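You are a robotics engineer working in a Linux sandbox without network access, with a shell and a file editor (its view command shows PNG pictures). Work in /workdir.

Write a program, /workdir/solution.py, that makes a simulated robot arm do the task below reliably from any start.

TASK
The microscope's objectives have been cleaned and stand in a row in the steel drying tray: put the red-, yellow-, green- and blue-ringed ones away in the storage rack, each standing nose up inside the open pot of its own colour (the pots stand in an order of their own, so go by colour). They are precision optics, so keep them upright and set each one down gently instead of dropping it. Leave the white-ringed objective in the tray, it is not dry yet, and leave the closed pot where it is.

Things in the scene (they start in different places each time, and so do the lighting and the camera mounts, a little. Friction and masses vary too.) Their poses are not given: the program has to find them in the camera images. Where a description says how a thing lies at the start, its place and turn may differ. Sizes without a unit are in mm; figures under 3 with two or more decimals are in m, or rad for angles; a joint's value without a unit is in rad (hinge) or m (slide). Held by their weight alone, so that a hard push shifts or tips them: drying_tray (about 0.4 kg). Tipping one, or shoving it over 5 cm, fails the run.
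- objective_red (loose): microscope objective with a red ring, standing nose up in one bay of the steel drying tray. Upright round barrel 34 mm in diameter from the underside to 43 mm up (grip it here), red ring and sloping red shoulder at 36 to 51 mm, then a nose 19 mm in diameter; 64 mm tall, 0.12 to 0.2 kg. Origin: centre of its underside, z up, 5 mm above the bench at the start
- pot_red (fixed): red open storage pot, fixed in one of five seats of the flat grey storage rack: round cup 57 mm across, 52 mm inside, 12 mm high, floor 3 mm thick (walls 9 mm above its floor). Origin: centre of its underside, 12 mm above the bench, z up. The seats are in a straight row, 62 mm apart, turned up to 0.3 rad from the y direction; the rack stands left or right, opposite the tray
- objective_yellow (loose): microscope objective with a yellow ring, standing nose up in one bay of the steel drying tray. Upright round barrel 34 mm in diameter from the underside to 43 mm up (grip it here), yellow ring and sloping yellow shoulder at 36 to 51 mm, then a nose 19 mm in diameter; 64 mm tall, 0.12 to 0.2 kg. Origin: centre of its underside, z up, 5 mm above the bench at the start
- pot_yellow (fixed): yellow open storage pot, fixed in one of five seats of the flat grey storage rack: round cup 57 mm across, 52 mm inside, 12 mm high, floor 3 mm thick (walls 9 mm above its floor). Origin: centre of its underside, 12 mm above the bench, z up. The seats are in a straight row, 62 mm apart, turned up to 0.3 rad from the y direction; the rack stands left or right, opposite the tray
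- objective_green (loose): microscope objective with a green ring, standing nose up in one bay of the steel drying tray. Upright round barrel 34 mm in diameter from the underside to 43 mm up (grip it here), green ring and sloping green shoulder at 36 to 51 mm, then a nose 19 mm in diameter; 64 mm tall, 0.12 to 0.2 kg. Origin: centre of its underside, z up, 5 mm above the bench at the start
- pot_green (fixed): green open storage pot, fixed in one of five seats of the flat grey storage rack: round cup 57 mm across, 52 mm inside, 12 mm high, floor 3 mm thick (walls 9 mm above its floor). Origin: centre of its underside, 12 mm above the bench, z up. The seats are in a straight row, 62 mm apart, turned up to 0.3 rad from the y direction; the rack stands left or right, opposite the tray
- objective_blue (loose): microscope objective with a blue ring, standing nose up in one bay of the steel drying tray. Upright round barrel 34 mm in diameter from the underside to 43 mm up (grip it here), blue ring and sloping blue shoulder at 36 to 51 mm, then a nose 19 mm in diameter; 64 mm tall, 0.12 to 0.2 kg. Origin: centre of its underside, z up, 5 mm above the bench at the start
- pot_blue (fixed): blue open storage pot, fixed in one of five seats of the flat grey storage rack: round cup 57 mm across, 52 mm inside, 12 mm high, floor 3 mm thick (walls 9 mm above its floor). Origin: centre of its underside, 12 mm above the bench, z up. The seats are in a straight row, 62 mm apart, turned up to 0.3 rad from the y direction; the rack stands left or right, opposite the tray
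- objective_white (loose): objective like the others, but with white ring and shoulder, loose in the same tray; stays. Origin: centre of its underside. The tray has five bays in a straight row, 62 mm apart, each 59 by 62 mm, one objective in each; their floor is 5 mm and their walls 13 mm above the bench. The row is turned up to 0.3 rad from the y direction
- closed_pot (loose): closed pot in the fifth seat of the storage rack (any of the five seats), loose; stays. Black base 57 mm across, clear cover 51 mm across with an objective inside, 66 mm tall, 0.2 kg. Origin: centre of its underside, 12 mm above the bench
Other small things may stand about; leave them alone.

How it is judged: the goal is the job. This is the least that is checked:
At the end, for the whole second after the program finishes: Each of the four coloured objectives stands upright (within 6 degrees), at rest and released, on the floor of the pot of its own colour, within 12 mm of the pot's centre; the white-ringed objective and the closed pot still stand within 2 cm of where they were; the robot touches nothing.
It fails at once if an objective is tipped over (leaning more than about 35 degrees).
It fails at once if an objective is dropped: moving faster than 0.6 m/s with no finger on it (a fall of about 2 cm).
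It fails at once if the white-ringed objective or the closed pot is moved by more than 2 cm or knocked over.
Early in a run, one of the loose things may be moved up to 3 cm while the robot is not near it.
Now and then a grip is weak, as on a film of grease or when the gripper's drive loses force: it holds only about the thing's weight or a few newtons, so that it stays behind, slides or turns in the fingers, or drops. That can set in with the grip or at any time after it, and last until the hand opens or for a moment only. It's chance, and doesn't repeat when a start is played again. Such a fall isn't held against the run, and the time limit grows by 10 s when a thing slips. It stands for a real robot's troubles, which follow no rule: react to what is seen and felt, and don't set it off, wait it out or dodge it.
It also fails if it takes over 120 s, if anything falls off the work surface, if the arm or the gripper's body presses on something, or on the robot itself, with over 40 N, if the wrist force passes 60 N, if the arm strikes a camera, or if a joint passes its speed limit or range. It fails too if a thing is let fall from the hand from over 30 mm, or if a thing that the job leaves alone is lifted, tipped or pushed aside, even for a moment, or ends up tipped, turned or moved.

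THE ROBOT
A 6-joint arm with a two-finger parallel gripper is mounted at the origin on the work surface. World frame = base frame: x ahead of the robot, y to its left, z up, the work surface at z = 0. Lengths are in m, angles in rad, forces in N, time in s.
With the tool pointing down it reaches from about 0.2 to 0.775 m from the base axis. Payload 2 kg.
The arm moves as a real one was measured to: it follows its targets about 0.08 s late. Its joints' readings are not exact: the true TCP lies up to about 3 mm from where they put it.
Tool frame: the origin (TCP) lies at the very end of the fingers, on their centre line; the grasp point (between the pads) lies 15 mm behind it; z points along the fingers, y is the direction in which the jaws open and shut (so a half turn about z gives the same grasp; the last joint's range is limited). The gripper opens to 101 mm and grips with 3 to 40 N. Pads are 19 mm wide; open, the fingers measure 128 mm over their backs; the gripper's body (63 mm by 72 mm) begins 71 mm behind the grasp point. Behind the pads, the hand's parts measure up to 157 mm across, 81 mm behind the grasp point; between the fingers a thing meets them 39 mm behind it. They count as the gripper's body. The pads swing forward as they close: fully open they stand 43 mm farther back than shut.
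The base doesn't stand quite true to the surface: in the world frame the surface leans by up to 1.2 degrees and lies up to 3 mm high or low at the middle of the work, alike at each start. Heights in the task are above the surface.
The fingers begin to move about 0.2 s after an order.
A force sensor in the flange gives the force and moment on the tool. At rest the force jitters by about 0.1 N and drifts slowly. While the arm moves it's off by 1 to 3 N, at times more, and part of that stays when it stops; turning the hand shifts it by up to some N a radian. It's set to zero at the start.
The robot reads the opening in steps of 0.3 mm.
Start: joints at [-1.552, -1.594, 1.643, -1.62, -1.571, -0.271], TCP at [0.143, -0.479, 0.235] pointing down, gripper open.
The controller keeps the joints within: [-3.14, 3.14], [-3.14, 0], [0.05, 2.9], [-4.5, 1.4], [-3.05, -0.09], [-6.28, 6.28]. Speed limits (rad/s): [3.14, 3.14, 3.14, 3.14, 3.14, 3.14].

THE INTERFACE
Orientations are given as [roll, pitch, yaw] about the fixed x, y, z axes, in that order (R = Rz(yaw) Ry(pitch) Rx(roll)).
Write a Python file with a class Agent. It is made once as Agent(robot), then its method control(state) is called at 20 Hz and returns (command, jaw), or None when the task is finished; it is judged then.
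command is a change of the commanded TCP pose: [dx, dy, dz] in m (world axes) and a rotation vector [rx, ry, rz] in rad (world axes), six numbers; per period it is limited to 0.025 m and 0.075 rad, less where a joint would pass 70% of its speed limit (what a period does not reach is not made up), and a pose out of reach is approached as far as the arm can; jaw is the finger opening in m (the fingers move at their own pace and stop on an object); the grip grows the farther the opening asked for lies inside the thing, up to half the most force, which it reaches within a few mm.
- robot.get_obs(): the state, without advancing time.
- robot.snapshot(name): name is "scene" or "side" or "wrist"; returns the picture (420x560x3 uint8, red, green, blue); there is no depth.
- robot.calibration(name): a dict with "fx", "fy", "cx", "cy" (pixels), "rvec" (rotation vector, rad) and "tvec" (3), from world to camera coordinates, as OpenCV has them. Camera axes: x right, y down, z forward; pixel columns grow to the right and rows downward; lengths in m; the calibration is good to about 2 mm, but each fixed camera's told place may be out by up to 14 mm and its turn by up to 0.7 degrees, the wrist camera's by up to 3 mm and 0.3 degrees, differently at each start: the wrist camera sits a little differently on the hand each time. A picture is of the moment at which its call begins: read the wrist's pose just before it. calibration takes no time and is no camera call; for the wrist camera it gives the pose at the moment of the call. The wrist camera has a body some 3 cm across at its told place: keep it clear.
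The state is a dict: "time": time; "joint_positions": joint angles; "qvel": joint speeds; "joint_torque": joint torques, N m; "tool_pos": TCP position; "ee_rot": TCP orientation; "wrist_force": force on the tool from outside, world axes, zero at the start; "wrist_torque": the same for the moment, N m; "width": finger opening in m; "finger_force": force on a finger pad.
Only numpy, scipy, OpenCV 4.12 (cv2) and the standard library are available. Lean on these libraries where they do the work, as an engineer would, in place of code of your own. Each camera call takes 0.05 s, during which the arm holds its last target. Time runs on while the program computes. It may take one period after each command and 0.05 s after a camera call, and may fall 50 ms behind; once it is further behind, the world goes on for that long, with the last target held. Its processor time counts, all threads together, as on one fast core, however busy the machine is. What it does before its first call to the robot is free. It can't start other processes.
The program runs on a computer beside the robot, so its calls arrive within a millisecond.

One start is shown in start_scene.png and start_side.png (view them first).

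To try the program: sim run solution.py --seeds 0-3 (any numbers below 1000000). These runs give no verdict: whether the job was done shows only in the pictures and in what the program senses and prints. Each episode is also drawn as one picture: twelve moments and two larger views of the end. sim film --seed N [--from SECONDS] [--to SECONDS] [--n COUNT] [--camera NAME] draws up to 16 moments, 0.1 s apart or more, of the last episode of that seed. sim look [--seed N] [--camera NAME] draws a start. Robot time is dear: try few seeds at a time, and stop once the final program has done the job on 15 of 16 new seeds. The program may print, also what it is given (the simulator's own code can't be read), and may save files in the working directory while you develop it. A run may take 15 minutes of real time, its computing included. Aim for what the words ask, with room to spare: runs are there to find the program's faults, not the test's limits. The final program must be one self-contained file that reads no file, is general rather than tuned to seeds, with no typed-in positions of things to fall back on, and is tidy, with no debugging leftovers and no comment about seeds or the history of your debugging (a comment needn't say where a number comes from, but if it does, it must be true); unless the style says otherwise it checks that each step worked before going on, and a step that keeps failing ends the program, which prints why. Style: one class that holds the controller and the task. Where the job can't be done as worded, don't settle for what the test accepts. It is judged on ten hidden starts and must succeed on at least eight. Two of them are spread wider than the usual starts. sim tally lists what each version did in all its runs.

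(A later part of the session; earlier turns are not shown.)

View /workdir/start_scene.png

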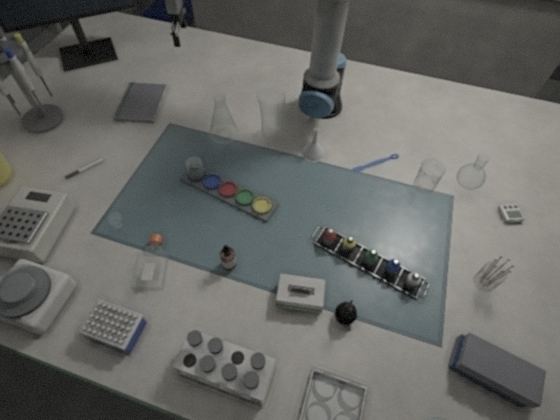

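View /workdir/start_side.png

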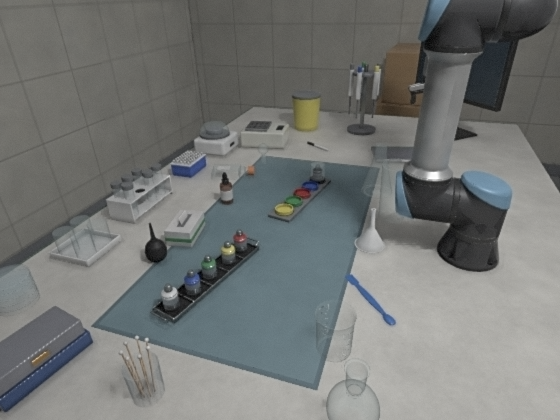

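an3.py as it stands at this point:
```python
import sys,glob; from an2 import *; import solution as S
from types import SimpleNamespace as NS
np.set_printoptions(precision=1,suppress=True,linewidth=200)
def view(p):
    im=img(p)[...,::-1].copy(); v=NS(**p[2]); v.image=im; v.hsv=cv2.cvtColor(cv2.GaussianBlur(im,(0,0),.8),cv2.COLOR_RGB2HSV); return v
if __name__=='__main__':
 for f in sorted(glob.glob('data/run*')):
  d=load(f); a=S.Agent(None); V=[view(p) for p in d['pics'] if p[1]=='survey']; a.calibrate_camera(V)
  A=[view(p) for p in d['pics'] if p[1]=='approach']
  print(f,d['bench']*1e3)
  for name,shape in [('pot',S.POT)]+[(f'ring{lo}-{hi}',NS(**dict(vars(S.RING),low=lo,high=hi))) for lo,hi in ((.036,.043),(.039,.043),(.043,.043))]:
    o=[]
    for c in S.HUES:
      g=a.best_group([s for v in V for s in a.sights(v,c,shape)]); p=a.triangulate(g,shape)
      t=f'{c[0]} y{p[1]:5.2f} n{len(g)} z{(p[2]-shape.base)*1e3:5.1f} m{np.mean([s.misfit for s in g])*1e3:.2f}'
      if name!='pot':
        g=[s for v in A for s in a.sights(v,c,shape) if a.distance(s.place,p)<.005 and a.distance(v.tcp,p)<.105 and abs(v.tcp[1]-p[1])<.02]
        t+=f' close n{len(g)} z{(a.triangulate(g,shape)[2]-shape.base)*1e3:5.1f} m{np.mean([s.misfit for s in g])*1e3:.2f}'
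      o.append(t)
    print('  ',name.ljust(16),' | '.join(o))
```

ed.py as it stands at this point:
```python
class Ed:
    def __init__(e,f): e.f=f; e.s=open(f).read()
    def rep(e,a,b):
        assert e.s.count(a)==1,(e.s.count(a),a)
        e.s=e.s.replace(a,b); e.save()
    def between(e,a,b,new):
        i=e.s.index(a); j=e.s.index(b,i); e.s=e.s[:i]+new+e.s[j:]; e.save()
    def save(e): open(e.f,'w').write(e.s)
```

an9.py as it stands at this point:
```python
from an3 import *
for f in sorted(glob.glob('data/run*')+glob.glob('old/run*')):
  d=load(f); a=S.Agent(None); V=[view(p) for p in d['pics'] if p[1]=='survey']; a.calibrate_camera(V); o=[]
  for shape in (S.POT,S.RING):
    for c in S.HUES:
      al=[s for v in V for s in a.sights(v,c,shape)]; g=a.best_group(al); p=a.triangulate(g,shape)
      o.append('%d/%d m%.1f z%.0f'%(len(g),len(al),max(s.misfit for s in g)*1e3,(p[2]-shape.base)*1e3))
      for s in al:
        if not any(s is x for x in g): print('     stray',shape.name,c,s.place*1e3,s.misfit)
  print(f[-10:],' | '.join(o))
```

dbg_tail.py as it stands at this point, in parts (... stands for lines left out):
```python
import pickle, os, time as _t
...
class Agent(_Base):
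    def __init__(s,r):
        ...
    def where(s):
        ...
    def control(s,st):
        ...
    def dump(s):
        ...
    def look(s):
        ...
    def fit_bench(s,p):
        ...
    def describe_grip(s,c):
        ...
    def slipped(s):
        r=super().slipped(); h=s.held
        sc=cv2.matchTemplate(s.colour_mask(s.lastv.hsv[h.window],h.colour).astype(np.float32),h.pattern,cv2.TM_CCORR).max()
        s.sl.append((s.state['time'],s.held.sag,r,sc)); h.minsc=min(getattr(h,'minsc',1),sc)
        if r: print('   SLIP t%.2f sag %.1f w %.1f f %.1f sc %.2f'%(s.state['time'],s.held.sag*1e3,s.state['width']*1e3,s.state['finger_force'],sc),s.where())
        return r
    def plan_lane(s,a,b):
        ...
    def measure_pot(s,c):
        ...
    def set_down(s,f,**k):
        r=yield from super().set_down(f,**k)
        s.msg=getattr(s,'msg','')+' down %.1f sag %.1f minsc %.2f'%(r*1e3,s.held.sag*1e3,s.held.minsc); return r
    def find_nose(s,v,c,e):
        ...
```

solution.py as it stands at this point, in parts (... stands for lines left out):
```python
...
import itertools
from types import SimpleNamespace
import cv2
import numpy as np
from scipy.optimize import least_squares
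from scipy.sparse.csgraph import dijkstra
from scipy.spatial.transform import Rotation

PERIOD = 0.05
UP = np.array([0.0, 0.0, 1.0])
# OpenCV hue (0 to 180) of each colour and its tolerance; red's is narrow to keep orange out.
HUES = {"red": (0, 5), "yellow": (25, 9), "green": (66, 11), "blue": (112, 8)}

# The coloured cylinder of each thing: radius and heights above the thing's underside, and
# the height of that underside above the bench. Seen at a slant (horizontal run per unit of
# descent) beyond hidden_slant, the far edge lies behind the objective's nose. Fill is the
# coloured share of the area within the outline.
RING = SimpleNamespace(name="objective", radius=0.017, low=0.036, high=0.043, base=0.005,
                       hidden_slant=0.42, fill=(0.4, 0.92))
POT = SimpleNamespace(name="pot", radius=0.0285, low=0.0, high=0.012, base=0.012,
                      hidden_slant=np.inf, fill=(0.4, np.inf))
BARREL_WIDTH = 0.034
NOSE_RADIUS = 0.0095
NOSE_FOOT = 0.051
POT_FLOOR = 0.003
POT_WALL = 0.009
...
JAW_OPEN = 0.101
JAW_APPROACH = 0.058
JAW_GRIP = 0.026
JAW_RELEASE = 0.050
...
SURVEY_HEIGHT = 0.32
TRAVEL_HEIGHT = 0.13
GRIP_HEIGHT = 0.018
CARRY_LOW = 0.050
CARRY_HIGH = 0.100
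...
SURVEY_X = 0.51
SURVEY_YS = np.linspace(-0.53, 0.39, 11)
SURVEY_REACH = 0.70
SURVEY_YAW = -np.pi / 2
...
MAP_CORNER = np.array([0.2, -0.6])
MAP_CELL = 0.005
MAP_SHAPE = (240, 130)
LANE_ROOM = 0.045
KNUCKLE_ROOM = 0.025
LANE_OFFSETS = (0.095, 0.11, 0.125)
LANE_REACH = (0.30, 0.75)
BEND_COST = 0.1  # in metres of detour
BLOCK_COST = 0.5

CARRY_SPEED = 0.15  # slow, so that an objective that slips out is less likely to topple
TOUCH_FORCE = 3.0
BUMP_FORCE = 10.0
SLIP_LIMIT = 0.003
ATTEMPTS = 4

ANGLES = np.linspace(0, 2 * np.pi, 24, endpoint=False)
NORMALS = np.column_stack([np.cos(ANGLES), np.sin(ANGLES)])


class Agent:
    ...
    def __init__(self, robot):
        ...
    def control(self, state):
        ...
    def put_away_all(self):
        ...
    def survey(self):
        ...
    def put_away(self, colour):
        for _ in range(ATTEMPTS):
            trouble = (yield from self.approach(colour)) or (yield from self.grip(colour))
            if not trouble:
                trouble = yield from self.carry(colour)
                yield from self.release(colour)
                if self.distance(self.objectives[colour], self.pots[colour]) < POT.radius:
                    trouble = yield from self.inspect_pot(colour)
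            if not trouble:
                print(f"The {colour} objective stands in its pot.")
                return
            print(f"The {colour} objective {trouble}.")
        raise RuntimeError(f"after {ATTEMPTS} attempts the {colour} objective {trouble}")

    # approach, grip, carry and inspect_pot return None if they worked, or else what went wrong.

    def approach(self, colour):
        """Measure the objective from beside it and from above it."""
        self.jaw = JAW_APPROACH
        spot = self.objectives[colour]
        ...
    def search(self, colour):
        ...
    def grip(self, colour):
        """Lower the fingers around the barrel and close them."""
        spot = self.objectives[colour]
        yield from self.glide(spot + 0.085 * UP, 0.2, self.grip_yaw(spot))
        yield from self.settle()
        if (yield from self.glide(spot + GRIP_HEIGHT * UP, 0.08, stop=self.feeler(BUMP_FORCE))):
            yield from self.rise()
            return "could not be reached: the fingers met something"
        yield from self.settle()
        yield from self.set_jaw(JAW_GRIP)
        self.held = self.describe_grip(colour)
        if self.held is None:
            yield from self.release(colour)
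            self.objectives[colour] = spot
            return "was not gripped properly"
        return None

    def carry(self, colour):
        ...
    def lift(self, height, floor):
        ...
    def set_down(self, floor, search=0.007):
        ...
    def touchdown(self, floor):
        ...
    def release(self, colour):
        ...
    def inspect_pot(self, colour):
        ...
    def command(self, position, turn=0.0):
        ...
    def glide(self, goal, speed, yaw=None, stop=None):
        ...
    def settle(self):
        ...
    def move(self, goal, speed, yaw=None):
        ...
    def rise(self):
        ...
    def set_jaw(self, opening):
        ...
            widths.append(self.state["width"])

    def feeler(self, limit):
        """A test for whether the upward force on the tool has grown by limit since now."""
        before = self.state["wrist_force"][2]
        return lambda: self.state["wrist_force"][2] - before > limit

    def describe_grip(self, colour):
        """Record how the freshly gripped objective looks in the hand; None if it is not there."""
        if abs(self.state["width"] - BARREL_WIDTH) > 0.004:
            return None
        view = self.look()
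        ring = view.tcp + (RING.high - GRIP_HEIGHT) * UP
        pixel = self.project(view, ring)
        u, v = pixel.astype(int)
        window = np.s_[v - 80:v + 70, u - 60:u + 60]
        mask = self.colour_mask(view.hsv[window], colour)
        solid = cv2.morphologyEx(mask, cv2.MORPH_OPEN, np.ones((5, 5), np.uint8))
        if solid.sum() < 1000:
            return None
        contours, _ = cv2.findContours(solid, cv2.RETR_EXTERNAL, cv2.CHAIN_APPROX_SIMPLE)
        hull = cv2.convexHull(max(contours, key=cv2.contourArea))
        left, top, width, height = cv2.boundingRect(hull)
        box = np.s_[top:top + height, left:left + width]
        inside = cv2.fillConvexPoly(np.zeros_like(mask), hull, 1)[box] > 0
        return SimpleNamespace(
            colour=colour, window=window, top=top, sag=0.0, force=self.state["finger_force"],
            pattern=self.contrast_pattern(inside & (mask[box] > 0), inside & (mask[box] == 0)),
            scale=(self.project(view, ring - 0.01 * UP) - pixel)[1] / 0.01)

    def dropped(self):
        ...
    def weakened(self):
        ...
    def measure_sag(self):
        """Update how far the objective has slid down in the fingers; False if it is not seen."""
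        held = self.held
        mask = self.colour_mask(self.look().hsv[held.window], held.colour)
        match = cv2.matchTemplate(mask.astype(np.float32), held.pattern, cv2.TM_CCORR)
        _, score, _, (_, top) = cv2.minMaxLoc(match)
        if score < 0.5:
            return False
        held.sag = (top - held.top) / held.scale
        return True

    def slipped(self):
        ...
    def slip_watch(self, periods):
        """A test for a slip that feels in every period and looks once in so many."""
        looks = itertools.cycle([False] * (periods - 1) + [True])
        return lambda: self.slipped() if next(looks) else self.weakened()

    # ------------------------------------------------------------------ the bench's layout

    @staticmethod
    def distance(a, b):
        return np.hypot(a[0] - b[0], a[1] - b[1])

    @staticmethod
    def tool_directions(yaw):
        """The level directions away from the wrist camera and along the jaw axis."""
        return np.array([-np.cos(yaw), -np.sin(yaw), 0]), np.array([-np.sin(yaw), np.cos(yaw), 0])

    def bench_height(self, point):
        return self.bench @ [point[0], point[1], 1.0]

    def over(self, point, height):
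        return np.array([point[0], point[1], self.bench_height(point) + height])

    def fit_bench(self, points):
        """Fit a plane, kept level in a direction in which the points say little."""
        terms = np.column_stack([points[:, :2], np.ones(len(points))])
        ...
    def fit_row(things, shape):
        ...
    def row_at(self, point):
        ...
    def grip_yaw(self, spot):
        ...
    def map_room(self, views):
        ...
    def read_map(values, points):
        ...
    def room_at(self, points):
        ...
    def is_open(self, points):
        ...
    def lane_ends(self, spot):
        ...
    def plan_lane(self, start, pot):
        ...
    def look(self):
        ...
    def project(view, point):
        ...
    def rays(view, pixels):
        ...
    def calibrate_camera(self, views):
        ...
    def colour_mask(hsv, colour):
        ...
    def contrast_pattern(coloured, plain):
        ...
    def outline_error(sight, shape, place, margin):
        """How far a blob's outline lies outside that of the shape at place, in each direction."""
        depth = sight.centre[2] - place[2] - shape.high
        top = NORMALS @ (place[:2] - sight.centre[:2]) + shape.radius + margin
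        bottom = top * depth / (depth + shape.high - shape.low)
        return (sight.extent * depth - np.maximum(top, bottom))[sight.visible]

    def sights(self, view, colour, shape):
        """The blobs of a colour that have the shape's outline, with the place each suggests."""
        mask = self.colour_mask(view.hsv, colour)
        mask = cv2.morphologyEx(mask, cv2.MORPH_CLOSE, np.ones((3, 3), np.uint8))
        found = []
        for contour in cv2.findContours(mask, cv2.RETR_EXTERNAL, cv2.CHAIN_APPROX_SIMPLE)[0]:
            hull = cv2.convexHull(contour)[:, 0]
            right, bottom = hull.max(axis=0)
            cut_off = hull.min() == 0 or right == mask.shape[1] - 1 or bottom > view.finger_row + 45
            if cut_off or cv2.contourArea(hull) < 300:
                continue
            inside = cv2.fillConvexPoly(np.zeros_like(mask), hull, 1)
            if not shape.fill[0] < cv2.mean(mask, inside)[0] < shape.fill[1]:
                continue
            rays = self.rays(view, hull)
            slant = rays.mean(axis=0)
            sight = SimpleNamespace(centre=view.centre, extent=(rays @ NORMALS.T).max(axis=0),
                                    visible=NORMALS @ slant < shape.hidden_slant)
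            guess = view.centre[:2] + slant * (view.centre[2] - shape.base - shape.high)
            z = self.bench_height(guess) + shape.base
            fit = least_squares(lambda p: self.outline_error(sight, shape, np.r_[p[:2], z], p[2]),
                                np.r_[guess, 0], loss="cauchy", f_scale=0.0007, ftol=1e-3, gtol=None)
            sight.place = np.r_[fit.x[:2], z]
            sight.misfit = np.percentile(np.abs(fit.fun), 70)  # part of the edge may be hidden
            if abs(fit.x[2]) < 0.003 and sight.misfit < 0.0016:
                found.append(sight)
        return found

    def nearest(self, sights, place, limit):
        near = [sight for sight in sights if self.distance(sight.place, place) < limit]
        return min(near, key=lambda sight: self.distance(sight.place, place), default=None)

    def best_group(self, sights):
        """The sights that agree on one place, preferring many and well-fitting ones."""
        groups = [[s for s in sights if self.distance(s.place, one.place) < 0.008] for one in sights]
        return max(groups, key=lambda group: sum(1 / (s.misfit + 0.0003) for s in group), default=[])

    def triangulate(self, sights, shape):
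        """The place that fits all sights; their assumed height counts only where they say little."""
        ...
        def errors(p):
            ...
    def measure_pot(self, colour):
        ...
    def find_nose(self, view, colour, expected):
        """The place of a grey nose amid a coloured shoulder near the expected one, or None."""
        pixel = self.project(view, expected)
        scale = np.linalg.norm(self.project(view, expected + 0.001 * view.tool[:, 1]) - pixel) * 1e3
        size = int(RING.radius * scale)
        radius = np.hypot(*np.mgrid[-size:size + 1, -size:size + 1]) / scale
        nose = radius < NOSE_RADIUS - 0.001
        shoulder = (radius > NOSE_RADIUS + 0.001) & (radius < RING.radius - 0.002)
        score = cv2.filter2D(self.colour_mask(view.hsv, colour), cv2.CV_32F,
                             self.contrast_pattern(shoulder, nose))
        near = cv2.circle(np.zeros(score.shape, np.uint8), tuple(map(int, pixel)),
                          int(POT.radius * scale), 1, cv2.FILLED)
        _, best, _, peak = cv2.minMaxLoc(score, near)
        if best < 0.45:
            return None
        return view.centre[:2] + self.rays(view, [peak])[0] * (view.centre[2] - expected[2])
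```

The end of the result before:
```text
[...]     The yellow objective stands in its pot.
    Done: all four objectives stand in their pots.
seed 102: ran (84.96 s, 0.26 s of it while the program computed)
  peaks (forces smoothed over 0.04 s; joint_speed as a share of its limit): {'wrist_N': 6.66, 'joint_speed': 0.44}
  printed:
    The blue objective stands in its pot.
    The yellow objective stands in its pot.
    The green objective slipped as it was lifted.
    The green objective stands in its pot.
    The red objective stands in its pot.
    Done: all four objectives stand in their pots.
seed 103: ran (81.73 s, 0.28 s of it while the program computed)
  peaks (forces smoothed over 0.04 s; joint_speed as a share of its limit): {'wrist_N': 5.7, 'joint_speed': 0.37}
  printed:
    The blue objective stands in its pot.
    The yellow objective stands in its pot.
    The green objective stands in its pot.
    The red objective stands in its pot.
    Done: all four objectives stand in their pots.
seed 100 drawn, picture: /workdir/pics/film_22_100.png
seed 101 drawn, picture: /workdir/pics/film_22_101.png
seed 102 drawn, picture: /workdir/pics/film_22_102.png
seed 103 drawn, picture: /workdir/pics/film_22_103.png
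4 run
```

```bash
cd /workdir; cat > ends.py <<'E'
import cv2,sys,glob,numpy as np
ims=[]
for s in sys.argv[1:]:
    im=cv2.imread(sorted(glob.glob(f'pics/film_*_{s}.png'))[-1]); r=np.hstack([cv2.resize(im[:225,:300],(600,450)),im[675:]]); cv2.putText(r,s,(250,30),0,1,(0,255,255),2); ims.append(r)
cv2.imwrite('m0.png',np.vstack(ims))
E
python3 ends.py 100 101 102 103
```

View /workdir/m0.png

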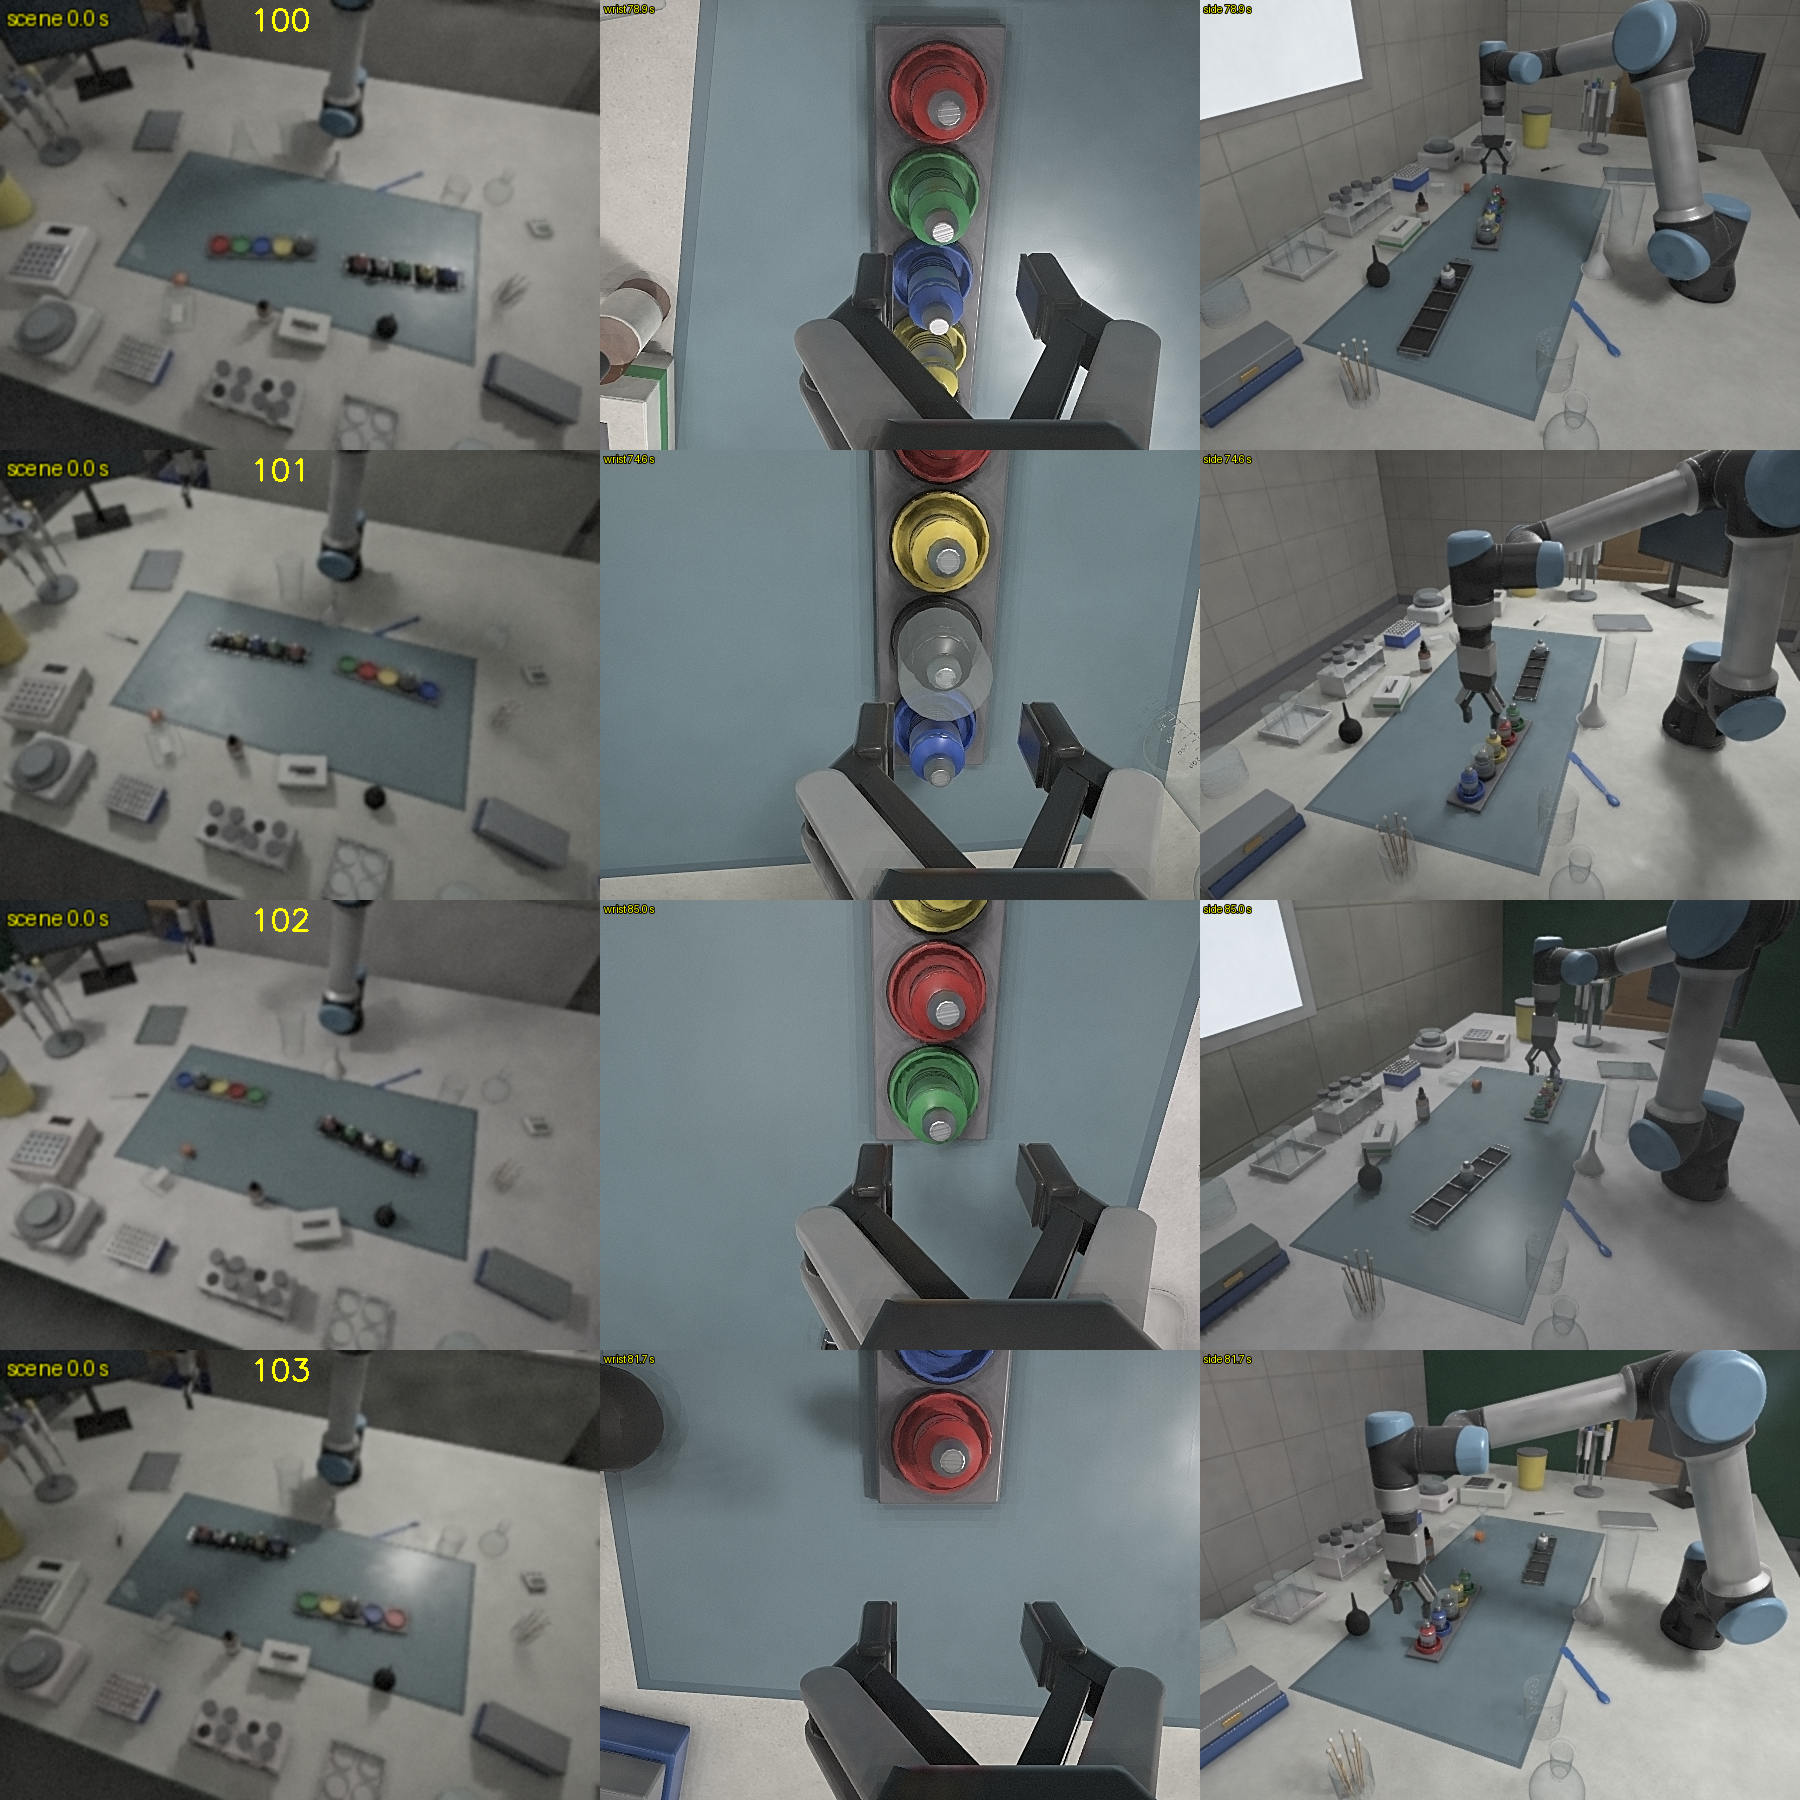

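```bash
cd /workdir; sim run solution.py --seeds 104-107 2>&1 | grep -v -e "stands in its pot" -e drawn -e printed; python3 ends.py 104 105 106 107
```

View /workdir/m0.png

```text
seed 104: ran (71.41 s, 0.26 s of it while the program computed)
  peaks (forces smoothed over 0.04 s; joint_speed as a share of its limit): {'wrist_N': 6.21, 'joint_speed': 0.43}
    Done: all four objectives stand in their pots.
seed 105: ran (78.82 s, 0.27 s of it while the program computed)
  peaks (forces smoothed over 0.04 s; joint_speed as a share of its limit): {'wrist_N': 4.56, 'joint_speed': 0.38}
    Done: all four objectives stand in their pots.
seed 106: ran (10.55 s)
  peaks (forces smoothed over 0.04 s; joint_speed as a share of its limit): {'wrist_N': 2.03, 'joint_speed': 0.37}
    Stopped: the green pot is nowhere to be seen.
seed 107: ran (89.03 s, 0.28 s of it while the program computed)
  peaks (forces smoothed over 0.04 s; joint_speed as a share of its limit): {'wrist_N': 4.62, 'joint_speed': 0.39}
    The blue objective slipped on the way.
    Done: all four objectives stand in their pots.
4 run
```

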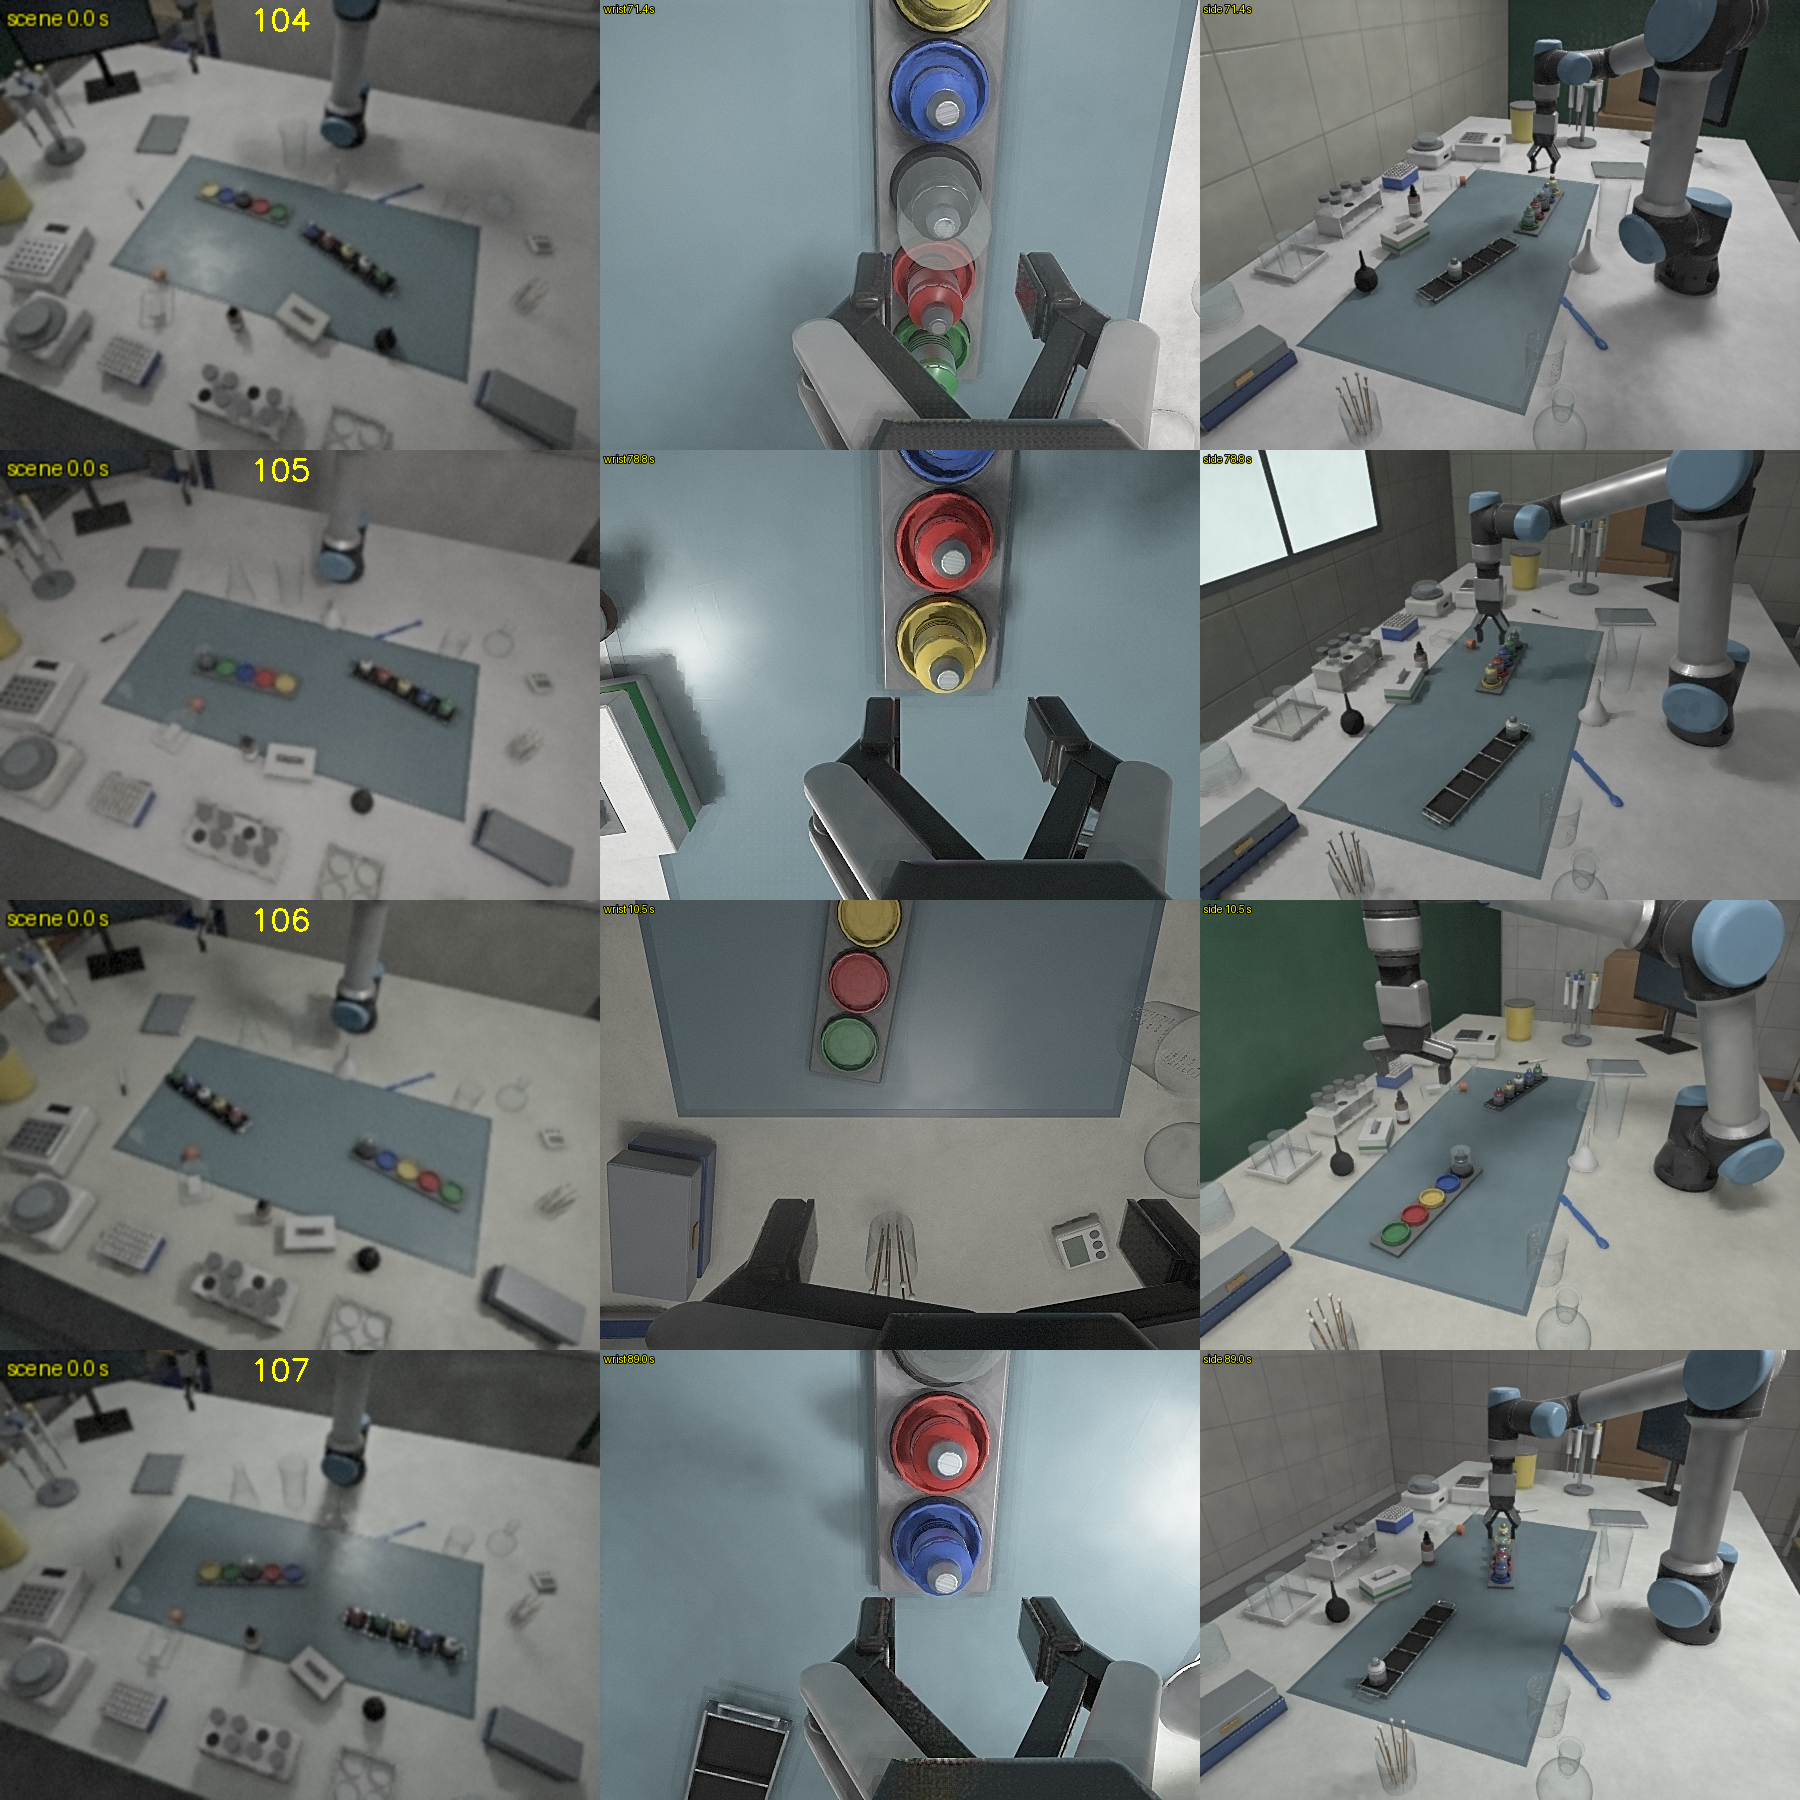

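```bash
cd /workdir; cat solution.py dbg_tail.py > dbg.py; sed -i 's/\[1,95 if/[1,100 if/' dbg.py dbg_tail.py; sim run dbg.py --seeds 106 | tail -5; python3 - <<'E'
from an3 import *
f=sorted(glob.glob('data/run*'))[-1]; d=load(f); V=[view(p) for p in d['pics']]; a=S.Agent(None); rows=[]
for v in V[-4:]+V[1:3]:
    m=a.colour_mask(v.hsv,'green'); 
    rows.append(np.vstack([v.image[:280,140:420,::-1],cv2.applyColorMap(cv2.convertScaleAbs(v.hsv[:280,140:420,1],alpha=2),cv2.COLORMAP_JET),cv2.cvtColor(m[:280,140:420]*255,cv2.COLOR_GRAY2BGR)]))
    g=(abs(v.hsv[:280,:,0].astype(int)-66)<=11)&(v.hsv[:280,:,1]>25)
    print(g.sum(),np.percentile(v.hsv[:280][g],[10,50,90],axis=0).T.tolist() if g.any() else '')
cv2.imwrite('m0.png',np.hstack(rows))
E
```

View /workdir/m0.png

```text
  printed:
    Stopped: the green pot is nowhere to be seen.
    /workdir/data/run_15518472_26462.pkl
seed 106 drawn, picture: /workdir/pics/film_27_106.png
1 run
786 [[62.0, 70.5, 75.0], [32.0, 65.0, 101.0], [52.0, 63.0, 86.0]]
1274 [[63.0, 65.0, 74.0], [40.0, 54.0, 92.0], [50.0, 109.5, 126.0]]
1931 [[62.0, 64.0, 69.0], [33.0, 43.0, 50.0], [74.0, 110.0, 123.0]]
2483 [[63.0, 64.0, 67.0], [42.0, 54.0, 67.0], [55.0, 100.0, 110.0]]
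1075 [[66.0, 68.0, 73.0], [43.0, 79.0, 99.0], [38.0, 77.0, 111.0]]
554 [[64.0, 66.0, 75.0], [34.0, 75.0, 103.0], [17.0, 95.0, 121.0]]
```

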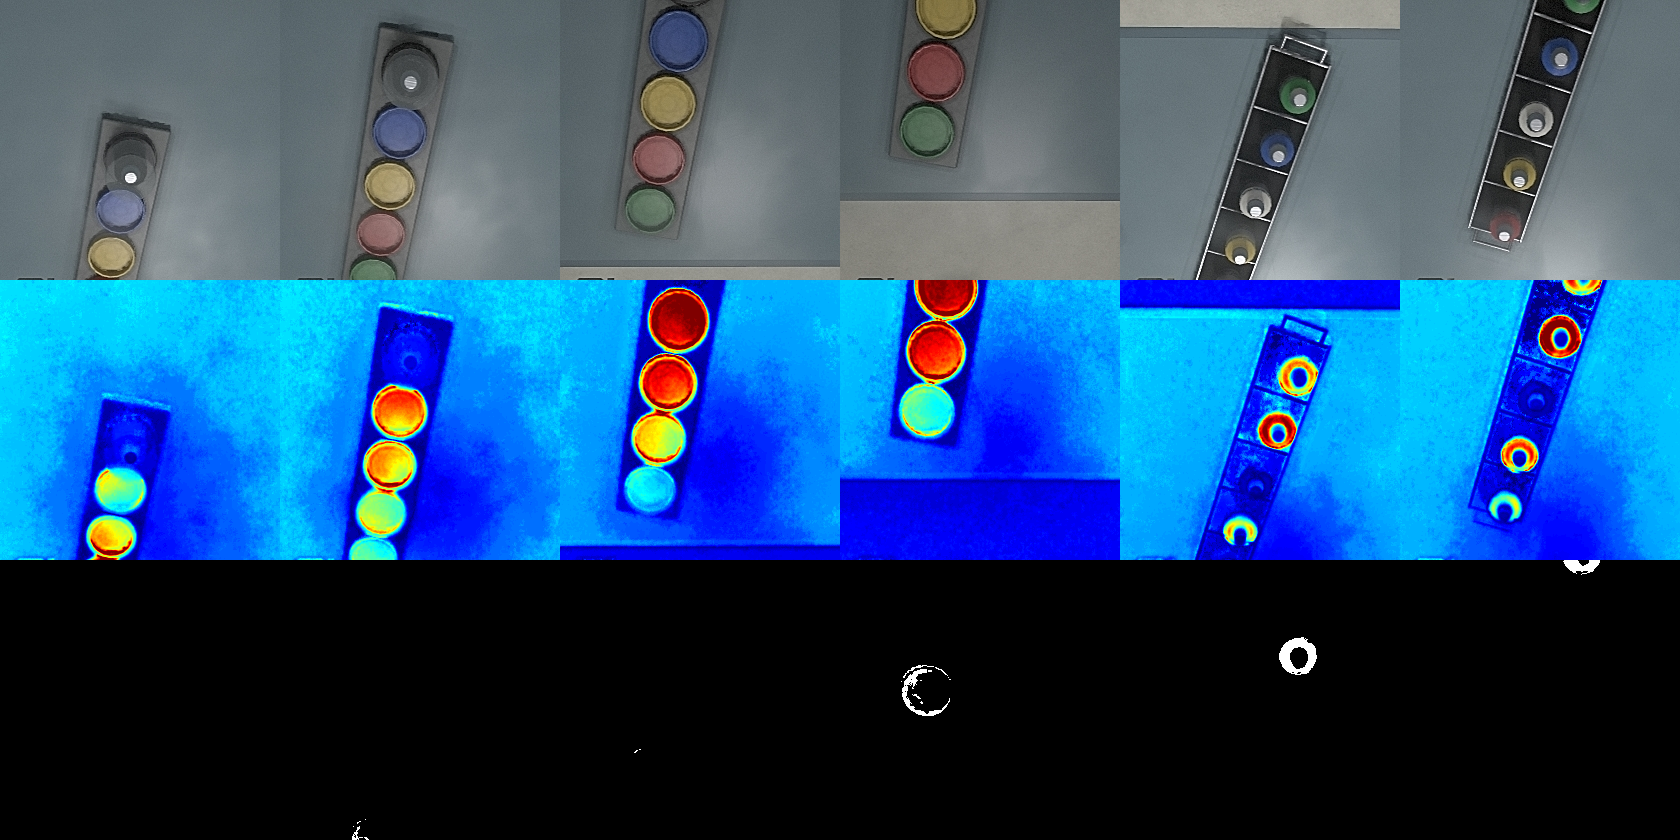

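```bash
cd /workdir; cp solution.py old/v1.py; python3 - <<'E'
from ed import Ed
e=Ed('solution.py')
e.rep('''"blue": (112, 8)}
''','''"blue": (112, 8)}
# Glare washes colours out, so each is looked for at several least saturations.
SATURATIONS = (60, 40, 25)
''')
e.between("    @staticmethod\n    def colour_mask","    @staticmethod\n    def contrast_pattern",'''    @staticmethod
    def colour_masks(hsv, colour):
        """The pixels of a colour, from the strictest choice to the most lenient."""
        hue, tolerance = HUES[colour]
        hue_error = np.abs((hsv[..., 0].astype(np.int16) - hue + 90) % 180 - 90)
        right_hue = (hue_error <= tolerance) & (hsv[..., 2] > 35)
        return [np.uint8(right_hue & (hsv[..., 1] > least)) for least in SATURATIONS]

''')
e.between("    def sights(self","    def nearest(self",'''    def sights(self, view, colour, shape):
        """The blobs of a colour that have the shape's outline, with the place each suggests."""
        found = []
        for mask in self.colour_masks(view.hsv, colour):
            mask = cv2.morphologyEx(mask, cv2.MORPH_CLOSE, np.ones((3, 3), np.uint8))
            for contour in cv2.findContours(mask, cv2.RETR_EXTERNAL, cv2.CHAIN_APPROX_SIMPLE)[0]:
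                sight = self.fit_blob(view, mask, cv2.convexHull(contour)[:, 0], shape)
                if sight and not self.nearest(found, sight.place, shape.radius):
                    found.append(sight)
        return found

    def fit_blob(self, view, mask, hull, shape):
        """Fit the shape, at its usual height, to a blob's outline; None if it is something else."""
        if cv2.contourArea(hull) < 300:
            return None
        right, bottom = hull.max(axis=0)
        if hull.min() == 0 or right == mask.shape[1] - 1 or bottom > view.finger_row + 45:
            return None
        inside = cv2.fillConvexPoly(np.zeros_like(mask), hull, 1)
        if not shape.fill[0] < cv2.mean(mask, inside)[0] < shape.fill[1]:
            return None
        rays = self.rays(view, hull)
        slant = rays.mean(axis=0)
        sight = SimpleNamespace(centre=view.centre, extent=(rays @ NORMALS.T).max(axis=0),
                                visible=NORMALS @ slant < shape.hidden_slant)
        guess = view.centre[:2] + slant * (view.centre[2] - shape.base - shape.high)
        z = self.bench_height(guess) + shape.base
        fit = least_squares(lambda p: self.outline_error(sight, shape, np.r_[p[:2], z], p[2]),
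                            np.r_[guess, 0], loss="cauchy", f_scale=0.0007, ftol=1e-3, gtol=None)
        sight.place = np.r_[fit.x[:2], z]
        sight.misfit = np.percentile(np.abs(fit.fun), 70)  # part of the edge may be hidden
        return sight if abs(fit.x[2]) < 0.003 and sight.misfit < 0.0016 else None

''')
e.rep('''        score = cv2.filter2D(self.colour_mask(view.hsv, colour), cv2.CV_32F,
                             self.contrast_pattern(shoulder, nose))
''','''        pattern = self.contrast_pattern(shoulder, nose)
        score = np.max([cv2.filter2D(mask, cv2.CV_32F, pattern)
                        for mask in self.colour_masks(view.hsv, colour)], axis=0)
''')
e.rep('''        mask = self.colour_mask(self.look().hsv[held.window], held.colour)
        match = cv2.matchTemplate(mask.astype(np.float32), held.pattern, cv2.TM_CCORR)
''','''        masks = self.colour_masks(self.look().hsv[held.window], held.colour)
        match = np.max([cv2.matchTemplate(np.float32(mask), held.pattern, cv2.TM_CCORR)
                        for mask in masks], axis=0)
''')
e.rep('''        mask = self.colour_mask(view.hsv[window], colour)
        solid = cv2.morphologyEx(mask, cv2.MORPH_OPEN, np.ones((5, 5), np.uint8))
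        if solid.sum() < 1000:
            return None
''','''        for mask in self.colour_masks(view.hsv[window], colour):
            solid = cv2.morphologyEx(mask, cv2.MORPH_OPEN, np.ones((5, 5), np.uint8))
            if solid.sum() > RING_PIXELS:
                break
        if solid.sum() < RING_PIXELS / 3:
            return None
''')
e.rep("ATTEMPTS = 4","RING_PIXELS = 3000  # a held objective shows at least this much colour, glare aside\nATTEMPTS = 4")
e=Ed('dbg_tail.py'); e.between("        sc=cv2.matchTemplate","        s.sl.append","        sc=max(cv2.matchTemplate(np.float32(m),h.pattern,cv2.TM_CCORR).max() for m in s.colour_masks(s.lastv.hsv[h.window],h.colour))\n")
e.rep("s.held.minsc","getattr(s.held,'minsc',-1)")
E
time python3 an9.py; cat > an10.py <<'E'
from an3 import *
tiles=[]
for f in sorted(glob.glob('data/run*')):
  d=load(f); a=S.Agent(None); a.camera_error=d['cam']; out=[]; sags=[]
  def flush():
    if sags: out.append('sag[%.1f,%.1f] lost %d'%(min(sags),max(sags),lost))
  for p in d['pics']:
    if p[1] not in('describe_grip','slipped','inspect_pot'): continue
    v=view(p); a.look=lambda:v
    if p[1]=='describe_grip':
      flush(); sags=[]; lost=0; a.state=dict(width=.033,finger_force=18)
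      w=v.hsv[210:300,290:380]; c=max(S.HUES,key=lambda c:a.colour_masks(w,c)[0].sum()); a.held=a.describe_grip(c)
      out.append(c[0]+str([int(cv2.morphologyEx(m,cv2.MORPH_OPEN,np.ones((5,5))).sum()) for m in a.colour_masks(v.hsv[a.held.window],c)]))
      if c=='green': tiles.append(np.vstack([v.image[a.held.window][...,::-1]]+[cv2.cvtColor(m*255,cv2.COLOR_GRAY2BGR) for m in a.colour_masks(v.hsv[a.held.window],c)]))
    elif p[1]=='slipped':
      lost+=not a.measure_sag(); sags.append(a.held.sag*1e3)
    else:
      n=a.find_nose(v,c,d['pots'][c]+.054*S.UP); out.append('nose %.1f'%(a.distance(n,d['pots'][c])*1e3))
  flush(); print(f[-10:],' '.join(out))
cv2.imwrite('m0.png',np.hstack(tiles))
E
python3 an10.py
```

View /workdir/m0.png

```text
_31382.pkl 3/3 m1.1 z-3 | 4/4 m1.3 z-2 | 3/3 m1.3 z-6 | 3/3 m1.1 z-2 | 4/4 m0.8 z1 | 3/3 m0.9 z-0 | 4/4 m1.1 z1 | 3/3 m0.7 z-3
_18300.pkl 3/3 m0.7 z-5 | 3/3 m1.0 z-4 | 4/4 m0.9 z-4 | 4/4 m0.6 z-3 | 4/4 m0.9 z2 | 4/4 m0.7 z5 | 3/3 m1.0 z4 | 3/3 m0.9 z3
_18303.pkl 4/4 m0.5 z1 | 3/3 m1.4 z0 | 4/4 m1.0 z-1 | 3/3 m0.5 z0 | 3/3 m0.6 z2 | 4/4 m0.8 z1 | 4/4 m0.5 z3 | 3/3 m0.6 z0
_18304.pkl 3/3 m0.7 z-2 | 3/3 m1.4 z-1 | 3/3 m0.8 z-1 | 3/3 m0.6 z1 | 3/3 m0.5 z4 | 4/4 m0.7 z5 | 3/3 m0.7 z5 | 4/4 m0.7 z3
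_18301.pkl 3/3 m0.9 z2 | 4/4 m0.8 z2 | 3/3 m1.1 z-0 | 3/3 m1.1 z-0 | 4/4 m0.6 z4 | 3/3 m0.7 z6 | 3/3 m0.8 z9 | 4/4 m1.0 z3
_15203.pkl 3/3 m1.0 z-5 | 4/4 m1.0 z-5 | 3/3 m0.7 z-6 | 4/4 m0.5 z-6 | 3/3 m0.8 z2 | 3/3 m1.1 z2 | 4/4 m0.7 z2 | 3/3 m0.3 z1
_15204.pkl 3/3 m0.8 z-2 | 3/3 m0.9 z-2 | 3/3 m0.9 z-6 | 3/3 m0.6 z-0 | 3/3 m0.6 z2 | 4/4 m1.3 z-1 | 4/4 m1.0 z3 | 3/3 m0.5 z1
_26462.pkl 4/4 m1.0 z2 | 3/3 m1.5 z4 | 3/3 m1.0 z1 | 4/4 m1.5 z-4 | 4/4 m1.1 z10 | 3/3 m1.0 z10 | 2/2 m1.2 z4 | 3/3 m0.5 z4
2_9473.pkl 2/2 m0.6 z0 | 2/2 m0.7 z3 | 3/3 m1.5 z3 | 2/2 m0.9 z2 | 3/3 m0.7 z3 | 2/2 m0.8 z6 | 3/3 m1.2 z3 | 2/2 m0.6 z4
6_9476.pkl 3/3 m1.1 z1 | 3/3 m0.5 z1 | 3/3 m1.3 z3 | 2/2 m0.7 z0 | 2/2 m0.5 z6 | 2/2 m0.5 z4 | 2/2 m0.6 z5 | 3/3 m0.6 z2
1_9474.pkl 2/2 m0.6 z-3 | 1/1 m0.3 z-0 | 2/2 m0.9 z-7 | 2/2 m0.6 z-4 | 2/2 m0.8 z5 | 3/3 m0.8 z5 | 2/2 m0.8 z5 | 3/3 m0.4 z1
     stray objective blue [298.1 158.5   5. ] 0.001301518202536954
_31381.pkl 3/3 m0.7 z-4 | 2/2 m0.6 z-2 | 4/4 m1.1 z-4 | 3/3 m0.6 z-3 | 4/4 m0.8 z1 | 4/4 m1.1 z4 | 3/3 m0.9 z9 | 3/4 m0.6 z4
_31378.pkl 3/3 m0.7 z1 | 3/3 m0.5 z1 | 3/3 m1.5 z2 | 3/3 m0.8 z2 | 3/3 m0.5 z3 | 4/4 m0.9 z2 | 4/4 m0.8 z4 | 4/4 m0.5 z3
     stray objective blue [299.  163.7   5. ] 0.0015973363693808848
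_31383.pkl 3/3 m1.0 z1 | 3/3 m0.6 z1 | 3/3 m0.9 z1 | 4/4 m0.6 z2 | 3/3 m0.6 z6 | 4/4 m0.5 z8 | 4/4 m0.9 z8 | 4/5 m0.4 z6
_31382.pkl r[4603, 5076, 5269] nose 0.7 sag[-0.0,-0.0] lost 0 g[3801, 4804, 5192] nose 0.8 sag[-0.0,0.8] lost 0 y[4934, 5385, 5706] sag[-0.0,16.7] lost 2 y[4935, 5416, 5654] sag[-0.0,0.8] lost 0 y[4884, 5401, 5650] nose 0.2 sag[-0.0,-0.0] lost 0 b[4716, 5289, 5729] nose 1.7 sag[-0.8,-0.0] lost 0
_18300.pkl b[4558, 5252, 6319] nose 0.6 sag[-0.8,0.8] lost 0 y[4895, 5651, 6425] nose 0.4 sag[-1.5,-0.0] lost 0 g[3537, 4507, 5255] nose 1.2 sag[-0.8,0.8] lost 0 r[4362, 5107, 5367] nose 0.3 sag[-1.5,-0.0] lost 0
_18303.pkl y[4409, 4953, 5322] nose 0.9 sag[-1.5,-0.0] lost 0 r[4341, 4829, 5107] nose 0.2 sag[-0.0,-0.0] lost 0 g[3799, 4636, 5042] nose 0.2 sag[-0.0,-0.0] lost 0 b[4600, 5097, 5412] sag[-0.0,3.8] lost 0 b[4627, 5111, 5515] nose 0.2 sag[-0.8,-0.0] lost 0
_18304.pkl b[4497, 4978, 5472] nose 0.7 sag[-0.0,-0.0] lost 0 r[4478, 4936, 5331] nose 0.3 sag[-0.0,-0.0] lost 0 g[3808, 4635, 5060] nose 0.3 sag[-0.0,-0.0] lost 0 y[4475, 5046, 5346] nose 0.7 sag[-0.0,-0.0] lost 0
_18301.pkl b[3997, 4849, 5494] nose 0.3 sag[-0.0,-0.0] lost 0 y[4551, 5224, 5871] nose 0.3 sag[-0.8,-0.0] lost 0 r[3924, 4770, 5250] nose 0.8 sag[-0.0,-0.0] lost 0 g[3344, 4556, 5217] nose 0.3 sag[-1.5,0.8] lost 0
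_15203.pkl y[4223, 4778, 5063] sag[-0.0,-0.0] lost 0 y[3646, 3850, 3921] sag[-0.0,6.1] lost 0 y[3626, 3843, 3887] nose 0.3 sag[-2.3,-0.0] lost 0 b[4794, 5451, 6078] nose 1.8 sag[-0.8,-0.0] lost 0 g[3402, 4213, 4698] sag[-0.8,-0.0] lost 2
_15204.pkl y[4712, 5206, 5715] sag[-0.0,-0.0] lost 0 y[4712, 5218, 5690] nose 1.3 sag[-2.3,-0.0] lost 0 r[4676, 5053, 5272] nose 1.3 sag[-1.5,-0.0] lost 0 b[4870, 5303, 5741] nose 1.0 sag[-0.8,-0.0] lost 0 g[3826, 4596, 4992] sag[-0.0,-0.0] lost 2 g[3656, 4092, 4305] nose 0.3 sag[-0.0,-0.0] lost 0
_26462.pkl 

real	0m7.403s
user	0m8.548s
sys	0m1.484s
```

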